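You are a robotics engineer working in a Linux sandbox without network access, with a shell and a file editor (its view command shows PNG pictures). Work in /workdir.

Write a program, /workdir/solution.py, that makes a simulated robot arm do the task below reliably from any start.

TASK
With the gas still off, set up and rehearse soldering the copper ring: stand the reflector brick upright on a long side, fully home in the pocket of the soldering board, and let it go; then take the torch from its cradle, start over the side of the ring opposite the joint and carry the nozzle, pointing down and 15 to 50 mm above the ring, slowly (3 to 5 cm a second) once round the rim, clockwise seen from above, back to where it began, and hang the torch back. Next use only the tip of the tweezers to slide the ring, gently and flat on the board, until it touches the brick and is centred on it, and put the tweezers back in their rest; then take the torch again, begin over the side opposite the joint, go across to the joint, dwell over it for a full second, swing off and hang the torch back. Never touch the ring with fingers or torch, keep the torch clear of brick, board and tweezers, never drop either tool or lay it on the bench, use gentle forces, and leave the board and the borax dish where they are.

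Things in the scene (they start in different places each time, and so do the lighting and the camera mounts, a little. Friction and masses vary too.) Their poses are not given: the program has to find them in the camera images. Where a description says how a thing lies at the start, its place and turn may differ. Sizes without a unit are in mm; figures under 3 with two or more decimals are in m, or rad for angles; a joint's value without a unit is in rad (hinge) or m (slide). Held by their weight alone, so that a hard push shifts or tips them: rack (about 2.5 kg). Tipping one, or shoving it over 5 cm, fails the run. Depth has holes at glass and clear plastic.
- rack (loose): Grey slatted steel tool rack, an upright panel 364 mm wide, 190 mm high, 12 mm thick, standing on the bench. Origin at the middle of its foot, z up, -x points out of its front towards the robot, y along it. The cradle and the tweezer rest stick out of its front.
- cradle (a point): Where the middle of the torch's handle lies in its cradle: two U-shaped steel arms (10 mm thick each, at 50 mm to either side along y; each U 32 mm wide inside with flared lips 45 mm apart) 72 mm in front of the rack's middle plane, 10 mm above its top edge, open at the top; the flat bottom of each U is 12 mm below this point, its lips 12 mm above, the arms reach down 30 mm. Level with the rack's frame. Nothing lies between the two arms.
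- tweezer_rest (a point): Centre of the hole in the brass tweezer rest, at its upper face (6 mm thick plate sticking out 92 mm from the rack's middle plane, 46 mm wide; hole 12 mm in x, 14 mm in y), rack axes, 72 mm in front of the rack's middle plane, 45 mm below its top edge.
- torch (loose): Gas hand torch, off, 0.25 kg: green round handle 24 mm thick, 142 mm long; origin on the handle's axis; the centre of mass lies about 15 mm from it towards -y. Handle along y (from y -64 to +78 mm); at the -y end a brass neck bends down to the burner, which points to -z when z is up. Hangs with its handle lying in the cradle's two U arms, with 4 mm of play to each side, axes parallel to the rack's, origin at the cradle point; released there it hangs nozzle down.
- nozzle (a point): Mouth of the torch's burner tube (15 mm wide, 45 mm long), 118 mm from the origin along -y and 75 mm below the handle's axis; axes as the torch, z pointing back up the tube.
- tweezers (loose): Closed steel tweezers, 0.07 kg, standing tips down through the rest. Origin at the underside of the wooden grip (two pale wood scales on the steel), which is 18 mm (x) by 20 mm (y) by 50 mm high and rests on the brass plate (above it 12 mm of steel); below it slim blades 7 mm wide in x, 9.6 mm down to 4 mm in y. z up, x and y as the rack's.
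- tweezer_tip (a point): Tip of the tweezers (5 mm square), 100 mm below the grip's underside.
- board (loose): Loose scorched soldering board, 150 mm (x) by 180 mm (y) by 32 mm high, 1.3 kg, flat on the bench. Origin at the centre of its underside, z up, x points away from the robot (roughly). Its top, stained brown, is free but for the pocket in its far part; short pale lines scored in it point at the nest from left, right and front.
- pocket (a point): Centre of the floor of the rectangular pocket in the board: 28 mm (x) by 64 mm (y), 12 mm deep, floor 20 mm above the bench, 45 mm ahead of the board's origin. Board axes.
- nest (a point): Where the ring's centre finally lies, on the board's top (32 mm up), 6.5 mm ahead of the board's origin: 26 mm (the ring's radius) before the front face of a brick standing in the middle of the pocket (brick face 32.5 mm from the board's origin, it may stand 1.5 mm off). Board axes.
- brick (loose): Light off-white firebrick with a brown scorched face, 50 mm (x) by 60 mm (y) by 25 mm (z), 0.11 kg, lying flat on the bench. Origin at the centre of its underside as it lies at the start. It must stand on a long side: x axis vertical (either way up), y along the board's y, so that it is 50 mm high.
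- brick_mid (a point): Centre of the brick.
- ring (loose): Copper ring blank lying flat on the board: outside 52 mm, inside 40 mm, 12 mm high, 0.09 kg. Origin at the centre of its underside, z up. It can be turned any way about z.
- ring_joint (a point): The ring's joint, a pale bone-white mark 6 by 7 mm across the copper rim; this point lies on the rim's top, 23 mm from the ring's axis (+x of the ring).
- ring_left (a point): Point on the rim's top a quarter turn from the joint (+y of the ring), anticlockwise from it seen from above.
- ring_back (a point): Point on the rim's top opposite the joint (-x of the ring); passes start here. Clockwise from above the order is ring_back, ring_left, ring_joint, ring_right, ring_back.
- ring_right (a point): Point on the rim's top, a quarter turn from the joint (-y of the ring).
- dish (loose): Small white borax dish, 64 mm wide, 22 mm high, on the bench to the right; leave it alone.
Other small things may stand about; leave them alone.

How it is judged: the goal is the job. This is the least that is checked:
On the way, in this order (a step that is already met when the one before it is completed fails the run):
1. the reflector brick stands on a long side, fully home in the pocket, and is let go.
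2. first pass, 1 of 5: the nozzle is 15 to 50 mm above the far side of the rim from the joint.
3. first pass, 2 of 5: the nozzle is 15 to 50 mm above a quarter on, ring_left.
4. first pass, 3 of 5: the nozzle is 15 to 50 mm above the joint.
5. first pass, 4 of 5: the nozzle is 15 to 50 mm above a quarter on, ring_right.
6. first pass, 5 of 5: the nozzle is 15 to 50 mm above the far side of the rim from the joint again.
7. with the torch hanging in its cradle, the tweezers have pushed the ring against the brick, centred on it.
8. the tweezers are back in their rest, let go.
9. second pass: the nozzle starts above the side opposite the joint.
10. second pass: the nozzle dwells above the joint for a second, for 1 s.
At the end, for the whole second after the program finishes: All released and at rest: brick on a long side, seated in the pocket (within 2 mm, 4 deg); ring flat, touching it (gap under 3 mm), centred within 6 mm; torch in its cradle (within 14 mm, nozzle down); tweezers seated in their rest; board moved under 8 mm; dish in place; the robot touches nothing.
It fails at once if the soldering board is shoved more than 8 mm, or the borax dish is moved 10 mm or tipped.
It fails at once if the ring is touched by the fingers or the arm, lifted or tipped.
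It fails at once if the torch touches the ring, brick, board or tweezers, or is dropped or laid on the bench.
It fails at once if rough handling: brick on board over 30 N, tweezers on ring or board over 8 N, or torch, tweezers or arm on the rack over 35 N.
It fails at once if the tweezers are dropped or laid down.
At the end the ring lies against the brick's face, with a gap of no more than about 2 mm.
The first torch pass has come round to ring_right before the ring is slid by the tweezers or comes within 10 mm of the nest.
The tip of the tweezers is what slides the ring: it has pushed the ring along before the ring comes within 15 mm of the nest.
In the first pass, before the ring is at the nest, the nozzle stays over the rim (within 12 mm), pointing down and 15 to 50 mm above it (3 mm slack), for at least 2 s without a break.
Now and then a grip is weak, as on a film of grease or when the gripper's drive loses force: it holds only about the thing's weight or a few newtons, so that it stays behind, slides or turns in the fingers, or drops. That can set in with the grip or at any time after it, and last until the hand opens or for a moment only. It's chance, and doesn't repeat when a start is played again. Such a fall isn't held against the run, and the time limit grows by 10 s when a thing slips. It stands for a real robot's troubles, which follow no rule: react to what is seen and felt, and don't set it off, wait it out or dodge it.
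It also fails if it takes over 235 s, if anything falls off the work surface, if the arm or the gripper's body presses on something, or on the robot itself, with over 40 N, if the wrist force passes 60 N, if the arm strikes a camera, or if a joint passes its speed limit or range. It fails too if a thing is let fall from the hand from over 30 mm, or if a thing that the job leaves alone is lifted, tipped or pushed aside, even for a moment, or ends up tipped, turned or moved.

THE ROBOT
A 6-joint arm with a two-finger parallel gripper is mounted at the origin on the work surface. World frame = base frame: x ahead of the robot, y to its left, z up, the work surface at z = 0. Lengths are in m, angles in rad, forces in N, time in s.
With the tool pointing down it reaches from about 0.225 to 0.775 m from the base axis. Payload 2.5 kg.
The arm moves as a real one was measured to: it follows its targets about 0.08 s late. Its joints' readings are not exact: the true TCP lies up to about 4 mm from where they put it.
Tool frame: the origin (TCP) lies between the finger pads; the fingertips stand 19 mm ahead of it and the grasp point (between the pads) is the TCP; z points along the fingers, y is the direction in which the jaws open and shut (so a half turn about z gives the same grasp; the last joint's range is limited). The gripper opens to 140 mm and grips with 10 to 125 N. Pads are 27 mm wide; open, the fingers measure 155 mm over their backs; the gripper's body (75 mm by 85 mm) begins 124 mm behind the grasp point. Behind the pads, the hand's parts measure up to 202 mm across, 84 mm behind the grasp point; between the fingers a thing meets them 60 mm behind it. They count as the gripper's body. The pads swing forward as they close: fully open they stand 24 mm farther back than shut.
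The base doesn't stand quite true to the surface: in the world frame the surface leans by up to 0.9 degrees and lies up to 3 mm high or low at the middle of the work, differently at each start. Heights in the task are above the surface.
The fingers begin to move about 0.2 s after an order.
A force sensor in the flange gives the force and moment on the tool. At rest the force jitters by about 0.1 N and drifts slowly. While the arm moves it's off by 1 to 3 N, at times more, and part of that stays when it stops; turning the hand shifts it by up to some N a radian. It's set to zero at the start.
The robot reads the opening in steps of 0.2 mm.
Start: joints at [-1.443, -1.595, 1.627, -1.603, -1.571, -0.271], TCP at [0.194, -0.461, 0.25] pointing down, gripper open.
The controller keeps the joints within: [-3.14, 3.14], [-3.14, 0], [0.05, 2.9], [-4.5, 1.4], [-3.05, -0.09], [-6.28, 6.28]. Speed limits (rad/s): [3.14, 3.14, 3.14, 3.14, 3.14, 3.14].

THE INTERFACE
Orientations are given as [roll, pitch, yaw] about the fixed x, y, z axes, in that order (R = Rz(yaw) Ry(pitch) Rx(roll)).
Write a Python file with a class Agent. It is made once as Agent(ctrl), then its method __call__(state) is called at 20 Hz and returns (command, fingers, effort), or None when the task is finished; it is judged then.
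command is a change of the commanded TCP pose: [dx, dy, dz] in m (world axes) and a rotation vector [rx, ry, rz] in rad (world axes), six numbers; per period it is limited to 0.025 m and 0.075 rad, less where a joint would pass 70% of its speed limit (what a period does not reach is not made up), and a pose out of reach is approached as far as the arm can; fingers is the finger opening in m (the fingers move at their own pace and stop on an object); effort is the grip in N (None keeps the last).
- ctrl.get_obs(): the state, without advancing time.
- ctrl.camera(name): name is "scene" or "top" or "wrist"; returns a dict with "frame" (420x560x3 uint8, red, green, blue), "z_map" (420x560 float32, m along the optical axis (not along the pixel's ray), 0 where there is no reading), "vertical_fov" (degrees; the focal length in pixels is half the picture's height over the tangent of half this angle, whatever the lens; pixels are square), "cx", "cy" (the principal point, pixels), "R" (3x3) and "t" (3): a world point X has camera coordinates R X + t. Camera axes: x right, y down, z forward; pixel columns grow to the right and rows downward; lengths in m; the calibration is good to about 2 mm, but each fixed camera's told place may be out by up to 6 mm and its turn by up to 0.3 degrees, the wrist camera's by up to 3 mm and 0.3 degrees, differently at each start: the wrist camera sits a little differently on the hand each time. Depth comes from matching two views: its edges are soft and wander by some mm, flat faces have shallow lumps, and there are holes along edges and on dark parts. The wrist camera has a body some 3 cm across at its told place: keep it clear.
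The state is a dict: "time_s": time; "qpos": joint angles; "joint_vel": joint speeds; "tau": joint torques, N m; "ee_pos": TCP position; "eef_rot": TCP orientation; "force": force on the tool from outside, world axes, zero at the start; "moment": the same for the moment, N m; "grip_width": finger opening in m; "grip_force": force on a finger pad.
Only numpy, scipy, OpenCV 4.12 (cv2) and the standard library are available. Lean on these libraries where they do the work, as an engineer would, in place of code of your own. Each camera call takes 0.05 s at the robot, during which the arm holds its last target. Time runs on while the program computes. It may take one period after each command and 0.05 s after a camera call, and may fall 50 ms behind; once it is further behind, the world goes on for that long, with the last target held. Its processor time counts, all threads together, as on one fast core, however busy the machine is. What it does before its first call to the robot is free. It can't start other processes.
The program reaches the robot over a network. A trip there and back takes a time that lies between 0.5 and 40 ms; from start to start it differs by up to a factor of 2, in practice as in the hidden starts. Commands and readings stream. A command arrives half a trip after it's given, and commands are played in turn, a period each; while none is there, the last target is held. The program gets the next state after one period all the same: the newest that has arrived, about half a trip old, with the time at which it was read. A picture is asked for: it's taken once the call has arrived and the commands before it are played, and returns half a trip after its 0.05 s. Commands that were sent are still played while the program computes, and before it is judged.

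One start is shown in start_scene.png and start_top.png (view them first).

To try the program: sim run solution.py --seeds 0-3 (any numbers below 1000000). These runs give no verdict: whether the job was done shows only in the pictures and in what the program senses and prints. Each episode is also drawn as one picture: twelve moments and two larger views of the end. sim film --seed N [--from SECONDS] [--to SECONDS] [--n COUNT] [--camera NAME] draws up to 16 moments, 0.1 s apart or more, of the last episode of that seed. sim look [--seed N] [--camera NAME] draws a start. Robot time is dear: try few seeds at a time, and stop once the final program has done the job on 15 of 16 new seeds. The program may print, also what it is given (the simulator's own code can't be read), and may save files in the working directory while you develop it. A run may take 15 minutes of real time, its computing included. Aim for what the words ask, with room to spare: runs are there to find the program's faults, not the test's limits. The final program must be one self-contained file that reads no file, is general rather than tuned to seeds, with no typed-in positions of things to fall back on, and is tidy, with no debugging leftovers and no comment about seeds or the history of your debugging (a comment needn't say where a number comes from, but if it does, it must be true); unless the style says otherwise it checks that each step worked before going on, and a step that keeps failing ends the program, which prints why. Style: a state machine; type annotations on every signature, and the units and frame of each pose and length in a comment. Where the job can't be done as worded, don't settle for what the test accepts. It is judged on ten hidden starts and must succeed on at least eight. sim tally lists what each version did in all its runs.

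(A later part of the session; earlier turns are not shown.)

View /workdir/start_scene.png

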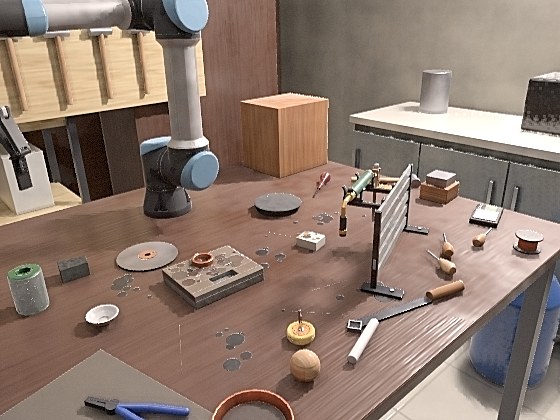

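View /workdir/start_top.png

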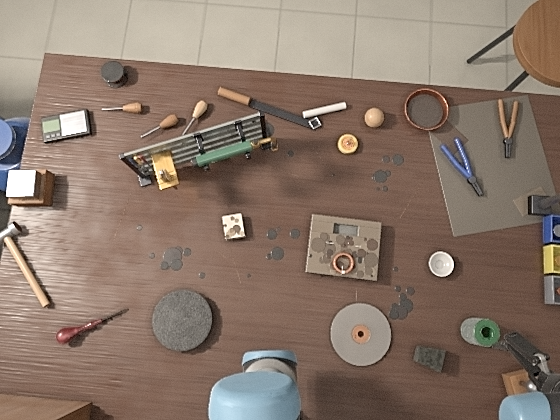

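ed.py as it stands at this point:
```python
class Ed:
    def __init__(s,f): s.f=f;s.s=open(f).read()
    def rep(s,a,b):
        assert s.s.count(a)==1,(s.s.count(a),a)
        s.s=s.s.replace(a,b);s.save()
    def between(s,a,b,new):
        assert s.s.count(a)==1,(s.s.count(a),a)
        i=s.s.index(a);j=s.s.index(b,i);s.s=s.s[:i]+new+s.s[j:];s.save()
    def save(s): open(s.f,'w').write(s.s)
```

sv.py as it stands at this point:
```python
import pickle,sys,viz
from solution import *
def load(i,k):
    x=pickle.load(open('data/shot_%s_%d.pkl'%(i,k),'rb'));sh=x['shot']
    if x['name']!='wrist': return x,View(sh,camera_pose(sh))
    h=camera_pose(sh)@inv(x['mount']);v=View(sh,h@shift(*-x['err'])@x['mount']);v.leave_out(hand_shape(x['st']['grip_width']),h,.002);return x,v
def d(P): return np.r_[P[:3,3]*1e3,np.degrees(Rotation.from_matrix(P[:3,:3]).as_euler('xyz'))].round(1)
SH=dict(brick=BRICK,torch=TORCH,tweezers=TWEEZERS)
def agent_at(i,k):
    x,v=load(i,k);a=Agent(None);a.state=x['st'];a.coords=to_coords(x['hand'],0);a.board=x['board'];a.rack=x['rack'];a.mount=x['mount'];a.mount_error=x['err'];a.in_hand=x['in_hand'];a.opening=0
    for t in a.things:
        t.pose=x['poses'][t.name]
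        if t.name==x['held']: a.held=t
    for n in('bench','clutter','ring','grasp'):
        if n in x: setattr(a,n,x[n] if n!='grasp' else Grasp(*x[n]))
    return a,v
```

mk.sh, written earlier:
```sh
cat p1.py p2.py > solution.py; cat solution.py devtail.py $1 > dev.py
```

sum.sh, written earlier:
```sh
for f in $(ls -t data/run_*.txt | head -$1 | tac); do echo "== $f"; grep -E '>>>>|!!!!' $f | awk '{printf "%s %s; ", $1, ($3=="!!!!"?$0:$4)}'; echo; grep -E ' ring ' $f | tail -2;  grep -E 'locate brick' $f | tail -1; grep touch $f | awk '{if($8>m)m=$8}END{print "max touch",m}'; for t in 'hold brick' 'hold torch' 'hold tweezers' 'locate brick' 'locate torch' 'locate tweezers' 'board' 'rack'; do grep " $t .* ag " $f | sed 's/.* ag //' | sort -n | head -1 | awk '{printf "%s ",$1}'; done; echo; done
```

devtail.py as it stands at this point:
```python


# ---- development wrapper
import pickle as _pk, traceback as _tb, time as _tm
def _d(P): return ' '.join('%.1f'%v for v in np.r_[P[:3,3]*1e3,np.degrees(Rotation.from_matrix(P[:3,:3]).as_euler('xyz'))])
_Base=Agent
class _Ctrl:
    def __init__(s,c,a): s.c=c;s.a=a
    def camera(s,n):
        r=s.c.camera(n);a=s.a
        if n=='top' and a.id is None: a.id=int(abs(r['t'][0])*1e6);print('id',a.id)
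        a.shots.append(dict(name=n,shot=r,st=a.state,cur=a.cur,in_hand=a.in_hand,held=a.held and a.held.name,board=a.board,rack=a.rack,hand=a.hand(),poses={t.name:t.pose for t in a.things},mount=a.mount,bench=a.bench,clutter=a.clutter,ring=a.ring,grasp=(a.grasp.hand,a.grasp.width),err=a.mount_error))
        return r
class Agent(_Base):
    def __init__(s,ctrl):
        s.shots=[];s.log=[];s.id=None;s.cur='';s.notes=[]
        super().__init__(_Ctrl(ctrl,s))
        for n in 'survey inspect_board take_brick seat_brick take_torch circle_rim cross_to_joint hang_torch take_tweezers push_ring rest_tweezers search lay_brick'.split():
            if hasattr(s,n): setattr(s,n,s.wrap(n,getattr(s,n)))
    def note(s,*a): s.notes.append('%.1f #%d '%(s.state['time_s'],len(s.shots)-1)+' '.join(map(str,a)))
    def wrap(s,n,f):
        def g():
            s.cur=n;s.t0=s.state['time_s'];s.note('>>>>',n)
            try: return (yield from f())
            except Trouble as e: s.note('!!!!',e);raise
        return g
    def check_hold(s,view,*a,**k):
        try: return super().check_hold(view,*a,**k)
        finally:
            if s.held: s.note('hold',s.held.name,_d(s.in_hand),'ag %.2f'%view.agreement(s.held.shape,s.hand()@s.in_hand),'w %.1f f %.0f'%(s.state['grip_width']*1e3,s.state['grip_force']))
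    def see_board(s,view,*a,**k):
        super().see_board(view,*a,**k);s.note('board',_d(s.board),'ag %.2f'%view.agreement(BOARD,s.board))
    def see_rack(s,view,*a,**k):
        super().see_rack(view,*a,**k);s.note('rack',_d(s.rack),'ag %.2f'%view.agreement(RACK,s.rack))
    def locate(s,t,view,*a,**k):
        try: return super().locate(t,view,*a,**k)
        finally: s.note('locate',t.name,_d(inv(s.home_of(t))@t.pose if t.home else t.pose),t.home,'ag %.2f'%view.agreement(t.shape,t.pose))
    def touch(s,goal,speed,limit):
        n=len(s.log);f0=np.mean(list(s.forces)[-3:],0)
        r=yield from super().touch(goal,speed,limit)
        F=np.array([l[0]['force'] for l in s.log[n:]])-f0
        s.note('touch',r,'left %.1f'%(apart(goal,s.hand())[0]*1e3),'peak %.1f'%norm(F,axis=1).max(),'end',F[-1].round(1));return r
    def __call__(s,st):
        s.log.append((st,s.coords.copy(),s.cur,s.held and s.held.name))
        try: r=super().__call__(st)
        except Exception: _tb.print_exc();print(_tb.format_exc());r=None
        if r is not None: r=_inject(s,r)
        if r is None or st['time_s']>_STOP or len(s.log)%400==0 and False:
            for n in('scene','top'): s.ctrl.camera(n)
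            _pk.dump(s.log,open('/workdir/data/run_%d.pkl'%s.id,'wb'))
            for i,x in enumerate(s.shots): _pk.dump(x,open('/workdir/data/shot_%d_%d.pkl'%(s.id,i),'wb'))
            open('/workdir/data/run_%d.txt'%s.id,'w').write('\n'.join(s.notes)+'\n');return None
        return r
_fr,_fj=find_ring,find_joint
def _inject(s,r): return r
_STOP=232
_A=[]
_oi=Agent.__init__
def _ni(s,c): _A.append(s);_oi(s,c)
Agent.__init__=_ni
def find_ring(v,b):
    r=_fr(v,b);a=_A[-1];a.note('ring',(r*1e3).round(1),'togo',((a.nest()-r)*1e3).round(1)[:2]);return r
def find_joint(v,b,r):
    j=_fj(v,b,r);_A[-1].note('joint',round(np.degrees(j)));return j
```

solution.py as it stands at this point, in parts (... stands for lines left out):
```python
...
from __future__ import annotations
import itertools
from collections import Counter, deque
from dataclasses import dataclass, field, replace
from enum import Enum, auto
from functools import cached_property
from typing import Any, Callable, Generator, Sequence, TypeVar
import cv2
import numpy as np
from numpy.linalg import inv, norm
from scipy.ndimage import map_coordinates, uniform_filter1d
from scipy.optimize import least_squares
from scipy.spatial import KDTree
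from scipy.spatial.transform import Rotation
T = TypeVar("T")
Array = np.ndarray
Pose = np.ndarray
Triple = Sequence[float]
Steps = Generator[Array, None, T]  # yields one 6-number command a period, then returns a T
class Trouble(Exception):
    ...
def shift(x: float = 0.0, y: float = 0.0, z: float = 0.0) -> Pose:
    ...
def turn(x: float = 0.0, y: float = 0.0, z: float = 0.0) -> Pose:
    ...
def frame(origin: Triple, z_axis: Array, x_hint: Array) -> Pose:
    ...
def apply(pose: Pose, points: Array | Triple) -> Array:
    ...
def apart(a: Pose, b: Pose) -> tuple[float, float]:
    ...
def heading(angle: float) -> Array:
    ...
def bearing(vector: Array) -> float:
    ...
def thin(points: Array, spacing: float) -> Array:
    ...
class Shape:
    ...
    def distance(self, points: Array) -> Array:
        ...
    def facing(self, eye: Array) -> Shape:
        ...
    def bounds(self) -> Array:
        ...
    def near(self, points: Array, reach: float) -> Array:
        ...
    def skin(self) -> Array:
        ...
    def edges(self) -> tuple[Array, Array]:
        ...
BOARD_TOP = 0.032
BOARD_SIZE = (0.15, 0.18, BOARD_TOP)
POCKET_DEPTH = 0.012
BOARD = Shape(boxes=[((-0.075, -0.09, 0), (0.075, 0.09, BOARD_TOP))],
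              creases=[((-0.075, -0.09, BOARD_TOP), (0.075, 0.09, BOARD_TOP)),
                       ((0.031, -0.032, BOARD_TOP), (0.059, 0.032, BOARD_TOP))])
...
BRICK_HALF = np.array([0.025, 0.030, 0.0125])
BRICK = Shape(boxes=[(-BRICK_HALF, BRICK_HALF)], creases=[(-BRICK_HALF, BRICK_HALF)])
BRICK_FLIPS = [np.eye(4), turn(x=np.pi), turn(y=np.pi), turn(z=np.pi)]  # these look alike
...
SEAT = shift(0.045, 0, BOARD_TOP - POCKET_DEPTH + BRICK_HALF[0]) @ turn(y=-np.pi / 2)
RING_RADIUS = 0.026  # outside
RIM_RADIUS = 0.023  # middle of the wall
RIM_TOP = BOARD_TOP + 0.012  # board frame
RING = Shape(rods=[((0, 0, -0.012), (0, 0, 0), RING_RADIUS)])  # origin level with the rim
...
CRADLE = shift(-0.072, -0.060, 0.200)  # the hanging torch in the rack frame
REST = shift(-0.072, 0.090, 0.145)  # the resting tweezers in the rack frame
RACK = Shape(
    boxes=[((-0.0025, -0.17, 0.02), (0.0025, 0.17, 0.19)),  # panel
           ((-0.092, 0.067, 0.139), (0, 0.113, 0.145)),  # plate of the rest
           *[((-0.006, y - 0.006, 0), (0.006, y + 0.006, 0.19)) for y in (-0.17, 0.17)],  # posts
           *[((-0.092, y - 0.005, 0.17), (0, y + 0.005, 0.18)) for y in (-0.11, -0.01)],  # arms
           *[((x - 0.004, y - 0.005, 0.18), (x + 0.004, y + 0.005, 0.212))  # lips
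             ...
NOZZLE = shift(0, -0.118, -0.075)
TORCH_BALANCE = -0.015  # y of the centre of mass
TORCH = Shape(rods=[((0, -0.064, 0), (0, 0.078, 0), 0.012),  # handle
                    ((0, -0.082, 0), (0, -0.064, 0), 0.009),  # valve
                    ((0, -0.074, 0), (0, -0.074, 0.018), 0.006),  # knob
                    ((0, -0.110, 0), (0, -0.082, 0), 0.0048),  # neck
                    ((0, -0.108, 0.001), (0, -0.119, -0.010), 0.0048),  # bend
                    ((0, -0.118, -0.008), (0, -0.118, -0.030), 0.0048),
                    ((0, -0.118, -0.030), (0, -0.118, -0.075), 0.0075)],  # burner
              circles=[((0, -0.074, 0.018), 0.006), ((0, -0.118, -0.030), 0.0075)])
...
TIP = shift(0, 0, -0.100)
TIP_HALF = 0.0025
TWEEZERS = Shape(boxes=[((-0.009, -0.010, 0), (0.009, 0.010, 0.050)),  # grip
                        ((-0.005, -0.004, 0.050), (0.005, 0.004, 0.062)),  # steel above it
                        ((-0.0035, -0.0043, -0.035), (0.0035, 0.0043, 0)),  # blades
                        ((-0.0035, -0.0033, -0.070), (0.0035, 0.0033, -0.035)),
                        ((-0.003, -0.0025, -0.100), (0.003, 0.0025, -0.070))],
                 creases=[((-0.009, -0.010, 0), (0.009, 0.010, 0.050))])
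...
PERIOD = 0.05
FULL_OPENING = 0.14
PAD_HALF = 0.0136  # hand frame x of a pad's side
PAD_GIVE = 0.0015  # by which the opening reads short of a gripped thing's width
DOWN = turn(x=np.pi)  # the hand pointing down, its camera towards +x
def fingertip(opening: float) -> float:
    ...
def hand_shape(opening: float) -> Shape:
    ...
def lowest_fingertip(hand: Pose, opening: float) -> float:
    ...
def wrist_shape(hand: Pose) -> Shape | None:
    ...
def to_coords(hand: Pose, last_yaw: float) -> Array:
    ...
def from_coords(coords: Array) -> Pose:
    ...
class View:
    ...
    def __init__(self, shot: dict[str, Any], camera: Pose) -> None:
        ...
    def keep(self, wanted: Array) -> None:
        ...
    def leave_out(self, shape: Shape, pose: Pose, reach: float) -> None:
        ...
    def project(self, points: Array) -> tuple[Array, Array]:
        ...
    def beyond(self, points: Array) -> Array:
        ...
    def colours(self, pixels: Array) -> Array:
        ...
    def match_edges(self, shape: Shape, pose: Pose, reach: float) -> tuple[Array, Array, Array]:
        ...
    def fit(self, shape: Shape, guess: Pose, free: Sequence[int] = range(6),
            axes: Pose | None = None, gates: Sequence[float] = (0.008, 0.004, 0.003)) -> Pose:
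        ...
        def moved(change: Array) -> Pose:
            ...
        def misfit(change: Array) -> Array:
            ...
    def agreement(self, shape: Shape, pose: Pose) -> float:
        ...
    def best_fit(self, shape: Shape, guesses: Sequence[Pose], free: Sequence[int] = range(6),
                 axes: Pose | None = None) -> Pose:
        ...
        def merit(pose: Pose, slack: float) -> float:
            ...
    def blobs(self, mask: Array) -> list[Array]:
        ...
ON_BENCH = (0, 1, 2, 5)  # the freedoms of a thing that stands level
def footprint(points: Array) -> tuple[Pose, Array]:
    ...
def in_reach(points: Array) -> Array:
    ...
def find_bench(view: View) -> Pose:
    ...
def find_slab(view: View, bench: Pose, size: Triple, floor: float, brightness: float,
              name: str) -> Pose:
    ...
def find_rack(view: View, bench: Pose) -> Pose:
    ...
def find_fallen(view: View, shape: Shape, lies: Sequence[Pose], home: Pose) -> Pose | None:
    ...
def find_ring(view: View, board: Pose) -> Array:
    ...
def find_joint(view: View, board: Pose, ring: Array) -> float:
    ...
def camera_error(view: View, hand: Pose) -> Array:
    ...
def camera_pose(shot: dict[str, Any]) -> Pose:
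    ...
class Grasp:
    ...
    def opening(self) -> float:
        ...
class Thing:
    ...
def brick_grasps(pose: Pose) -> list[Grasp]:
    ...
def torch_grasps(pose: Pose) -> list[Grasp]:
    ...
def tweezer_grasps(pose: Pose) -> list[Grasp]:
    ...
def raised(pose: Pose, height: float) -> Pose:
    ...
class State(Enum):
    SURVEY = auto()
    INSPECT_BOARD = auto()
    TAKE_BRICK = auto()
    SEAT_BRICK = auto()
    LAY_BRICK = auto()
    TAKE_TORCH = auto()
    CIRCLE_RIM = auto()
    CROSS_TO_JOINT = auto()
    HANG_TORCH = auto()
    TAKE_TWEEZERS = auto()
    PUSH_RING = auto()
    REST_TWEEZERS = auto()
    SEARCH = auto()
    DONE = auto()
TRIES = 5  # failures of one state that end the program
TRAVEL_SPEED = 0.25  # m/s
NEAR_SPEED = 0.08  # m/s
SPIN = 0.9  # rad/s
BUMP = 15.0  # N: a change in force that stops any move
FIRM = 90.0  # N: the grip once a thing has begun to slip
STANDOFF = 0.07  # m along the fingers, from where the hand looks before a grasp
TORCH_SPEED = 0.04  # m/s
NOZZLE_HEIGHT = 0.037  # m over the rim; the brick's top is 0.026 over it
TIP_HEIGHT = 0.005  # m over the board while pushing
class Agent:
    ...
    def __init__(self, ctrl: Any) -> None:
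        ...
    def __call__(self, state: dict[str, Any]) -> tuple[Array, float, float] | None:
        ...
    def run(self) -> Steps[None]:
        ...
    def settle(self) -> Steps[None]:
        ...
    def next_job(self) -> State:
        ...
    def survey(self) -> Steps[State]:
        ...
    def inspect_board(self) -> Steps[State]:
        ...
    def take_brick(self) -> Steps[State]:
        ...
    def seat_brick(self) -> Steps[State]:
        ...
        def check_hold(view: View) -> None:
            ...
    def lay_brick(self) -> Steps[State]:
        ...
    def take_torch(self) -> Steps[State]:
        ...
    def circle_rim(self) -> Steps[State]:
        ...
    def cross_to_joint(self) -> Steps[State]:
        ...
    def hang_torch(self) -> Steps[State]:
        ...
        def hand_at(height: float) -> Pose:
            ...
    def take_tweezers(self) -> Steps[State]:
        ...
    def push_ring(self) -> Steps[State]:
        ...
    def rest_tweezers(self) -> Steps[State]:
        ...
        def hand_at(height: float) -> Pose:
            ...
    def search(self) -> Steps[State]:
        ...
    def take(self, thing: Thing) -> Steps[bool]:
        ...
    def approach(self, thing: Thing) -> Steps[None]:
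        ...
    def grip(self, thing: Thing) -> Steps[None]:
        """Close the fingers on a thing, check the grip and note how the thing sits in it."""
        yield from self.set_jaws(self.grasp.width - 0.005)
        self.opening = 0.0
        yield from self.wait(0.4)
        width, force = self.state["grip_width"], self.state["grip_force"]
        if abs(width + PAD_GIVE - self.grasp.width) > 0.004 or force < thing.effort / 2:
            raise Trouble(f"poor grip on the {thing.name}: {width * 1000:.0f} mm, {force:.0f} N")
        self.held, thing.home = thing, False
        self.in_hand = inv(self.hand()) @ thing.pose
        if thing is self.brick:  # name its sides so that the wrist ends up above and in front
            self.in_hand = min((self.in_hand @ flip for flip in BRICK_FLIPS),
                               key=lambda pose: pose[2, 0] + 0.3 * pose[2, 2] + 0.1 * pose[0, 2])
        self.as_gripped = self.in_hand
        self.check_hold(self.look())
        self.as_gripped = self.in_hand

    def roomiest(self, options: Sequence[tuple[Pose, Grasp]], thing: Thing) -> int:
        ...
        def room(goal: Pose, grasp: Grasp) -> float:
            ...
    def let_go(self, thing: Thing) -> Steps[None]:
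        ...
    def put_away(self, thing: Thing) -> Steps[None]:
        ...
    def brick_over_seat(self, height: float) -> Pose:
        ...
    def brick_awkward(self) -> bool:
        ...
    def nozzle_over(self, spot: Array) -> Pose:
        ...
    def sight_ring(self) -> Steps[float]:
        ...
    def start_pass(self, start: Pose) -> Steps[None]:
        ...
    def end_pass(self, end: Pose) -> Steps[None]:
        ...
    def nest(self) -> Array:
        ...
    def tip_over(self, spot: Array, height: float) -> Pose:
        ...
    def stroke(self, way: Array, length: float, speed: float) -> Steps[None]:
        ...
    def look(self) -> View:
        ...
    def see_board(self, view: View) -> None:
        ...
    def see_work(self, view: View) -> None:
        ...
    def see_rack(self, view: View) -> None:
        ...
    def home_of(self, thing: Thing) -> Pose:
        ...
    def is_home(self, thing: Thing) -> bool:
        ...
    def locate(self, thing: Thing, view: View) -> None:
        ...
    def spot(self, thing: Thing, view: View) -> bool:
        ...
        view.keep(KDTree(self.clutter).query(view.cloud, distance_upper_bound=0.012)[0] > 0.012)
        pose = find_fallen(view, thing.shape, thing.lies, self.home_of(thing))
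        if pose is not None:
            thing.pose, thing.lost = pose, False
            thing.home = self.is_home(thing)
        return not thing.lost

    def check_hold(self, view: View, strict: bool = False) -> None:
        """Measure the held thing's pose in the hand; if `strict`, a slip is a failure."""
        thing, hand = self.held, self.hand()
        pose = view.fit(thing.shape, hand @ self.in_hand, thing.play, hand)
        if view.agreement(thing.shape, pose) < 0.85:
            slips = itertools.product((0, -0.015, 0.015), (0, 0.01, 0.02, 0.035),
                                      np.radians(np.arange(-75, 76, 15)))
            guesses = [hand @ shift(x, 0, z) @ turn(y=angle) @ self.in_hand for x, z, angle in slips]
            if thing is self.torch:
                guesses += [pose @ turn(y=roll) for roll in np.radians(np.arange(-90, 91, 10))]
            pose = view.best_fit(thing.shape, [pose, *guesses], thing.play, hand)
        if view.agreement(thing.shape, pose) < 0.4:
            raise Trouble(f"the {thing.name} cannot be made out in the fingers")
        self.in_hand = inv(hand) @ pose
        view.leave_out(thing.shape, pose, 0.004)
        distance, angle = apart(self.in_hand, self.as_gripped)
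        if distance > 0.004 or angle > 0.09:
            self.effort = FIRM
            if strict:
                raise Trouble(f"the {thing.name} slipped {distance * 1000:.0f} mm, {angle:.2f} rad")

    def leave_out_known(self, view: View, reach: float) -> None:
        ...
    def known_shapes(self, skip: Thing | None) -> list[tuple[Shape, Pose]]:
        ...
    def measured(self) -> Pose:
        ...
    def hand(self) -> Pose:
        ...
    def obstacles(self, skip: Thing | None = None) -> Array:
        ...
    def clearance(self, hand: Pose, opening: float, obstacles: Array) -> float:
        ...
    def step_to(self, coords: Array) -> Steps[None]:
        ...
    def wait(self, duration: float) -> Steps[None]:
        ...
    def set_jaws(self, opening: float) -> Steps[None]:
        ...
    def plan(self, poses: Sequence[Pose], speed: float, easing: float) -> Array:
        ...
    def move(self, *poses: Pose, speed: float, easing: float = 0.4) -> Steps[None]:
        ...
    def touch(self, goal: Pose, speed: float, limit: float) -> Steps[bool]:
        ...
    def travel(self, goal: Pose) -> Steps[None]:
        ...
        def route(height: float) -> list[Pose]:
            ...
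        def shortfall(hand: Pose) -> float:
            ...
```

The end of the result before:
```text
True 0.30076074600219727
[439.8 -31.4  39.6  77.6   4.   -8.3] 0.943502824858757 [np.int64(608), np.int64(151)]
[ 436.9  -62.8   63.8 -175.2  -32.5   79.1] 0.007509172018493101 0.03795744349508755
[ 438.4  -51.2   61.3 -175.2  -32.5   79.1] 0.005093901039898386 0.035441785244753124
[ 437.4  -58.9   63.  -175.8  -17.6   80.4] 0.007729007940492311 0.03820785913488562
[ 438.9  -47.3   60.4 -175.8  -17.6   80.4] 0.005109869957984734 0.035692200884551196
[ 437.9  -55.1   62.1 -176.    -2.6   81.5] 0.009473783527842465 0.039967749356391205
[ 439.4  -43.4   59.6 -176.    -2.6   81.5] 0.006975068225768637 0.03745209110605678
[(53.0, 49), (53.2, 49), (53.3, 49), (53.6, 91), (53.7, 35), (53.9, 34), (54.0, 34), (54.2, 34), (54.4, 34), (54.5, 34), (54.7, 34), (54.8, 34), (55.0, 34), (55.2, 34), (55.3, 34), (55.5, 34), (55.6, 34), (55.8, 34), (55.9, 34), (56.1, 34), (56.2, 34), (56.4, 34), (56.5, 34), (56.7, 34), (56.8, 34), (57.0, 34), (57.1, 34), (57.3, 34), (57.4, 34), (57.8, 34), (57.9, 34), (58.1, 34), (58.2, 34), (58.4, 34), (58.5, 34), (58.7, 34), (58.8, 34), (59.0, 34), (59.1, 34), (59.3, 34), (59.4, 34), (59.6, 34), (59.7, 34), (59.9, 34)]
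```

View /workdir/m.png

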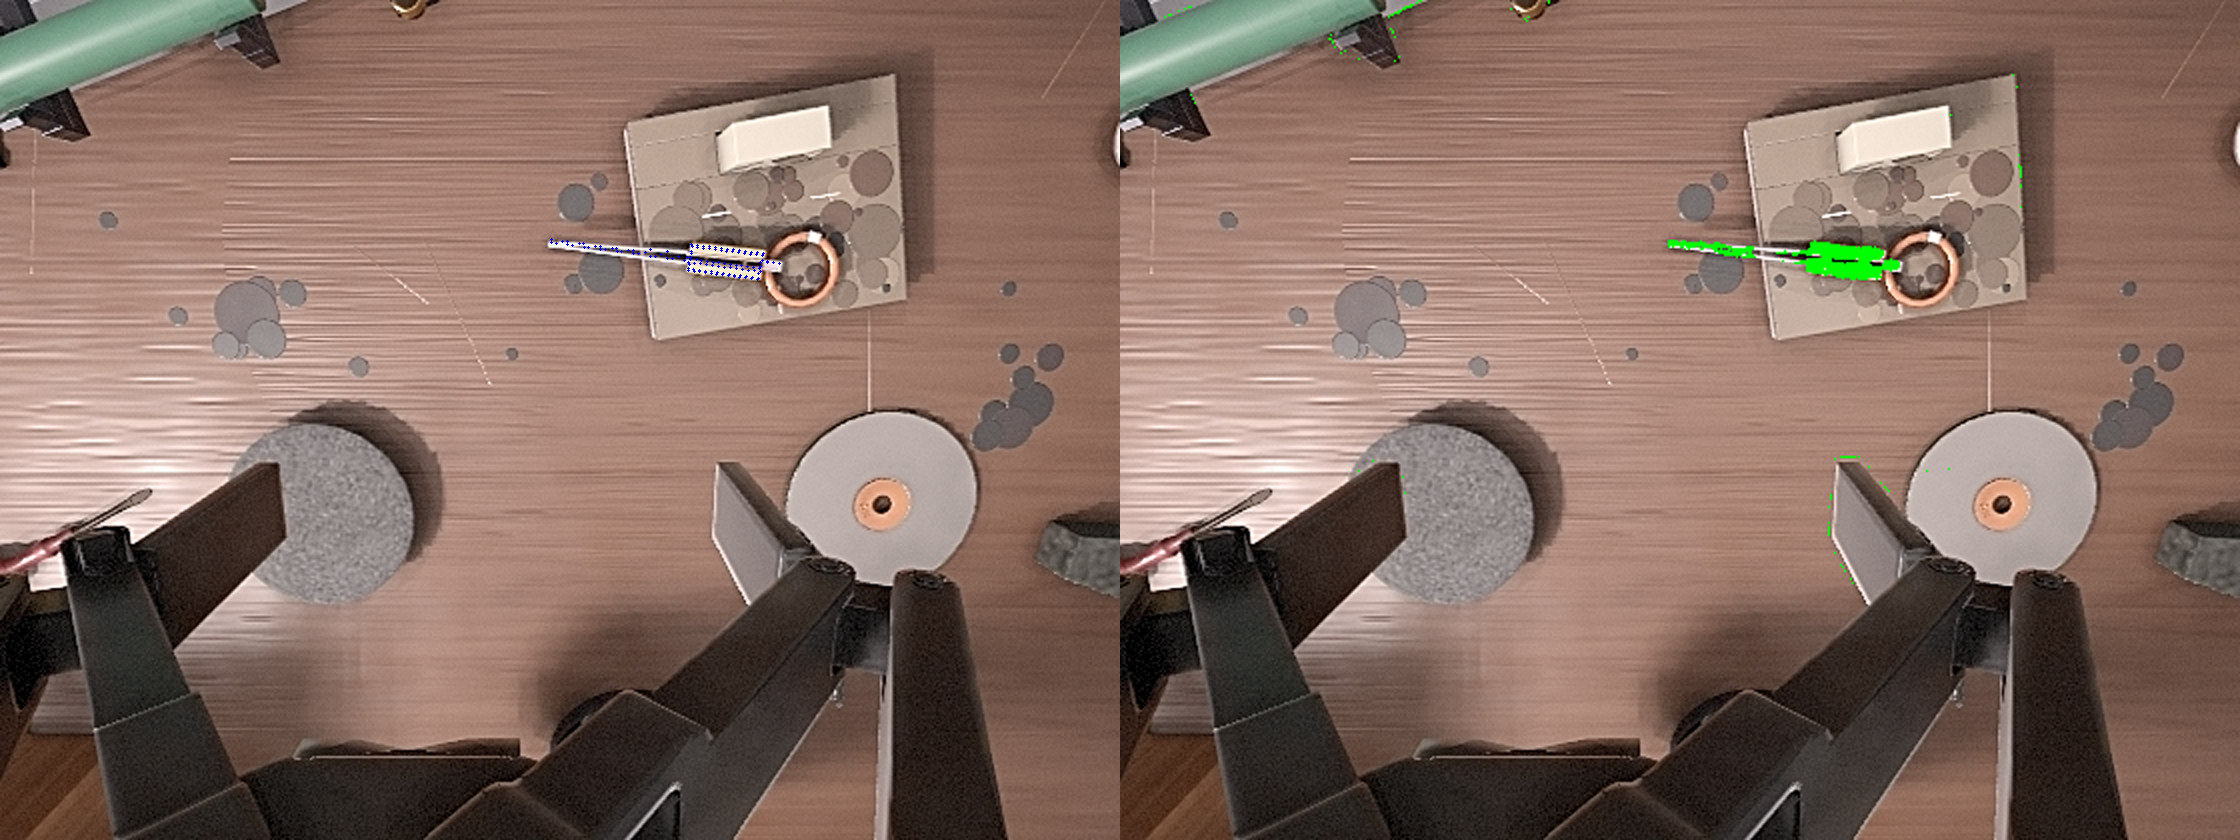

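```bash
cd /workdir; python3 - <<'E'
from ed import *
e=Ed('p2.py')
e.rep('''        self.as_gripped = self.in_hand
        self.check_hold(self.look())
''','''        self.see_hold(self.look())
''')
e.rep('''    def check_hold(self, view: View, strict: bool = False) -> None:
        """Measure the held thing's pose in the hand; if `strict`, a slip is a failure."""
''','''    def see_hold(self, view: View) -> None:
        """Measure the held thing's pose in the hand, and take its points out of the view."""
''')
e.rep('''        distance, angle = apart(self.in_hand, self.as_gripped)
''','''
    def check_hold(self, view: View, strict: bool = False) -> None:
        """Grip harder if the held thing has slipped; if `strict`, that is also a failure."""
        self.see_hold(view)
        distance, angle = apart(self.in_hand, self.as_gripped)
''')
e.rep('''raise Trouble(f"the {thing.name} slipped {distance * 1000:.0f} mm, {angle:.2f} rad")''','''raise Trouble(f"the {self.held.name} slipped {distance * 1000:.0f} mm "
                              f"and {angle:.2f} rad in the fingers")''')
e=Ed('devtail.py')
e.rep("def check_hold(","def see_hold(");e.rep("super().check_hold(","super().see_hold(")
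E
sed -i "s/^_PLAN=.*/_PLAN=[('push_ring',1.0)]/" inj1.py
rm data/shot_*; sh mk.sh inj1.py; sim run dev.py --seeds 7-8; sh sum.sh 2
```

```text
seed 7: ran (75.97 s, 3.2 s of it while the program computed)
  peaks (forces smoothed over 0.04 s; joint_speed as a share of its limit): {'wrist_N': 4.91, 'joint_speed': 0.38}
  printed:
    id 46564
    55.6 s, PUSH_RING: the grip on the tweezers went weak
    55.9 s, REST_TWEEZERS: the tweezers cannot be made out in the fingers
    56.2 s: the tweezers slid out of the fingers
    68.4 s, TAKE_TWEEZERS: the tweezers is not where it was
    73.4 s, TAKE_TWEEZERS: the hand has no way to get at the tweezers
    74.0 s, TAKE_TWEEZERS: the hand has no way to get at the tweezers
    74.3 s, TAKE_TWEEZERS: the hand has no way to get at the tweezers
    74.6 s, TAKE_TWEEZERS: the hand has no way to get at the tweezers
    Giving up: TAKE_TWEEZERS has failed 5 times.
seed 8: ran (137.5 s, 5.57 s of it while the program computed)
  peaks (forces smoothed over 0.04 s; joint_speed as a share of its limit): {'wrist_N': 4.28, 'joint_speed': 0.39}
  printed:
    id 32872
    55.5 s, PUSH_RING: the grip on the tweezers went weak
    55.8 s, REST_TWEEZERS: the tweezers cannot be made out in the fingers
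    56.0 s: the tweezers slid out of the fingers
    94.3 s, TAKE_TWEEZERS: the tweezers slipped 59 mm and 1.46 rad in the fingers
    111.2 s, TAKE_TWEEZERS: the tweezers slipped 14 mm and 0.23 rad in the fingers
    119.5 s, TAKE_TWEEZERS: the tweezers slipped 15 mm and 0.25 rad in the fingers
    127.7 s, TAKE_TWEEZERS: the tweezers slipped 14 mm and 0.24 rad in the fingers
    136.0 s, TAKE_TWEEZERS: the tweezers slipped 60 mm and 1.45 rad in the fingers
    Giving up: TAKE_TWEEZERS has failed 5 times.
seed 7 drawn, picture: /workdir/pics/film_22_7.png
seed 8 drawn, picture: /workdir/pics/film_22_8.png
2 run
== data/run_46564.txt
0.0 survey; 0.1 inspect_board; 2.9 take_brick; 11.5 seat_brick; 22.7 take_torch; 30.7 circle_rim; 39.9 hang_torch; 47.2 take_tweezers; 54.3 push_ring; 55.6 55.6 #23 !!!! the grip on the tweezers went weak; 55.9 rest_tweezers; 55.9 55.9 #24 !!!! the tweezers cannot be made out in the fingers; 56.2 search; 62.9 take_tweezers; 68.4 68.4 #27 !!!! the tweezers is not where it was; 69.0 search; 73.4 take_tweezers; 73.4 73.4 #28 !!!! the hand has no way to get at the tweezers; 74.0 take_tweezers; 74.0 74.0 #28 !!!! the hand has no way to get at the tweezers; 74.3 take_tweezers; 74.3 74.3 #28 !!!! the hand has no way to get at the tweezers; 74.6 take_tweezers; 74.6 74.6 #28 !!!! the hand has no way to get at the tweezers; 
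2.9 #2 ring [-21.6  11.3  44. ] togo [-88.3 169.3]
33.1 #15 ring [-22.3  11.7  44. ] togo [ 28.3 -10.9]
33.1 #15 locate brick -0.6 0.8 0.4 -0.2 0.0 0.0 True ag 0.96
max touch 5.0
0.96 0.97 0.01 0.94 0.95 0.17 0.91 0.91 
== data/run_32872.txt
0.0 survey; 0.1 inspect_board; 2.7 take_brick; 10.9 seat_brick; 22.0 take_torch; 29.8 circle_rim; 39.5 hang_torch; 46.7 take_tweezers; 54.2 push_ring; 55.5 55.5 #23 !!!! the grip on the tweezers went weak; 55.8 rest_tweezers; 55.8 55.8 #24 !!!! the tweezers cannot be made out in the fingers; 56.0 search; 58.9 take_tweezers; 67.3 rest_tweezers; 80.9 take_tweezers; 94.3 94.3 #36 !!!! the tweezers slipped 59 mm and 1.46 rad in the fingers; 94.6 take_tweezers; 111.2 111.2 #40 !!!! the tweezers slipped 14 mm and 0.23 rad in the fingers; 111.5 take_tweezers; 119.5 119.5 #43 !!!! the tweezers slipped 15 mm and 0.25 rad in the fingers; 119.8 take_tweezers; 127.7 127.7 #46 !!!! the tweezers slipped 14 mm and 0.24 rad in the fingers; 128.0 take_tweezers; 136.0 136.0 #49 !!!! the tweezers slipped 60 mm and 1.45 rad in the fingers; 
2.7 #2 ring [-37.1   3.3  44. ] togo [-74.  298.6]
32.2 #15 ring [-37.7   3.8  44. ] togo [43.6 -3.6]
32.2 #15 locate brick -0.2 0.3 0.6 -0.1 0.0 0.0 True ag 0.96
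max touch 6.1
0.95 0.97 0.01 0.95 0.97 0.78 0.91 0.75
```

```bash
cd /workdir; sed -n '/ search/,$p' data/run_46564.txt | head -8; sed -n '/ search/,$p' data/run_32872.txt | head -44; python3 - <<'E'
from sv import *
R=[]
for i,ks in((46564,(25,26,27,28)),(32872,(26,30,32,33)),(32872,(34,35,36,38))):
  r=[]
  for k in ks:
    x,v=load(i,k);y,_=load(i,k+1);im=viz.rgb(x['shot'])
    P=x['hand']@y['in_hand'] if x['held'] else y['poses']['tweezers']
    for q in v.project(apply(P,TWEEZERS.skin[::9]))[0]: cv2.circle(im,tuple(q.round().astype(int)),0,(255,0,0),-1)
    r.append(im)
  R.append(r)
cv2.imwrite('m.png',viz.grid(R))
E
```

View /workdir/m.png

```text
56.2 #24 >>>> search
62.9 #26 >>>> take_tweezers
68.4 #27 locate tweezers 501.8 486.0 182.4 139.9 -0.3 15.5 False ag 0.17
68.4 #27 !!!! the tweezers is not where it was
69.0 #27 >>>> search
73.4 #28 >>>> take_tweezers
73.4 #28 !!!! the hand has no way to get at the tweezers
74.0 #28 >>>> take_tweezers
56.0 #24 >>>> search
58.9 #25 >>>> take_tweezers
62.2 #26 locate tweezers 478.6 69.1 7.8 85.2 -0.2 17.5 False ag 0.95
64.3 #26 touch False left 0.0 peak 1.4 end [-0.6 -0.2 -0.1]
65.7 #27 hold tweezers 14.1 -0.0 37.5 -134.7 0.0 90.0 ag 0.95 w 15.6 f 40
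66.3 #28 hold tweezers 13.7 -0.0 37.4 -134.9 0.0 90.0 ag 0.95 w 15.6 f 40
67.3 #28 >>>> rest_tweezers
67.3 #29 hold tweezers 13.7 -0.0 37.4 -134.8 0.0 90.0 ag 0.94 w 15.6 f 40
72.2 #30 hold tweezers 13.9 -0.0 37.2 -134.8 0.0 90.0 ag 0.95 w 15.6 f 40
72.2 #30 rack 556.4 286.3 -3.3 0.1 0.3 23.0 ag 0.81
73.4 #31 hold tweezers 13.9 -0.0 37.4 -134.9 0.0 90.0 ag 0.94 w 15.6 f 40
73.4 #31 rack 556.2 286.4 -3.0 0.1 0.3 23.1 ag 0.79
75.5 #31 touch False left 0.0 peak 1.3 end [-0.3 -0.1 -0.4]
77.7 #31 touch False left 0.0 peak 1.5 end [-0.2  0.2 -0.6]
79.0 #31 touch True left 2.6 peak 4.7 end [-0.1 -0.3  1.6]
79.0 #32 hold tweezers 13.7 -0.0 37.2 -134.9 0.0 90.0 ag 0.95 w 15.6 f 40
80.9 #33 rack 556.3 286.4 -3.3 0.1 0.3 23.1 ag 0.75
80.9 #33 locate tweezers -0.0 0.0 0.0 0.0 0.0 -0.0 True ag 0.91
80.9 #33 >>>> take_tweezers
87.1 #34 rack 556.2 285.9 -2.3 0.1 0.3 23.1 ag 0.98
87.1 #34 locate tweezers 0.0 0.0 0.0 0.0 0.0 0.0 True ag 0.78
89.1 #34 touch False left 0.0 peak 0.8 end [0.2 0.2 0.5]
90.4 #35 hold tweezers 6.0 0.0 75.9 -173.5 0.0 -90.0 ag 0.49 w 18.9 f 40
91.3 #36 hold tweezers -40.3 0.0 38.8 -90.0 0.0 -90.0 ag 0.66 w 18.9 f 40
92.4 #36 touch False left 0.0 peak 5.8 end [-1.5 -0.6  4.7]
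94.3 #36 !!!! the tweezers slipped 59 mm and 1.46 rad in the fingers
94.6 #36 >>>> take_tweezers
99.1 #37 rack 554.4 287.7 -3.3 0.1 0.3 23.1 ag 0.92
99.1 #37 locate tweezers 0.0 0.0 0.0 0.0 0.0 0.0 True ag 0.83
103.8 #38 rack 556.3 285.9 -2.2 0.1 0.3 23.1 ag 0.99
103.8 #38 locate tweezers 0.0 -0.0 0.0 0.0 0.0 0.0 True ag 0.81
105.8 #38 touch False left 0.0 peak 1.3 end [ 0.3  0.3 -0.8]
107.1 #39 hold tweezers 11.1 0.0 26.7 169.0 0.0 -90.0 ag 0.40 w 18.9 f 40
108.0 #40 hold tweezers -2.7 0.0 27.2 -178.0 0.0 -90.0 ag 0.72 w 18.9 f 40
109.3 #40 touch True left 0.6 peak 6.1 end [ 0.2 -0.2  1. ]
111.2 #40 !!!! the tweezers slipped 14 mm and 0.23 rad in the fingers
111.5 #40 >>>> take_tweezers
112.2 #41 rack 556.1 285.7 -2.2 0.1 0.3 23.1 ag 0.99
112.2 #41 locate tweezers 0.0 0.0 0.0 -0.0 0.0 0.0 True ag 0.80
114.2 #41 touch False left 0.0 peak 0.9 end [ 0.1  0.3 -0.2]
115.5 #42 hold tweezers 11.6 0.0 26.8 168.5 0.0 -90.0 ag 0.40 w 18.9 f 40
116.5 #43 hold tweezers -3.3 0.0 27.1 -177.3 -0.0 -90.0 ag 0.72 w 18.9 f 40
117.6 #43 touch False left 0.0 peak 5.7 end [-0.8 -0.5  5. ]
119.5 #43 !!!! the tweezers slipped 15 mm and 0.25 rad in the fingers
```

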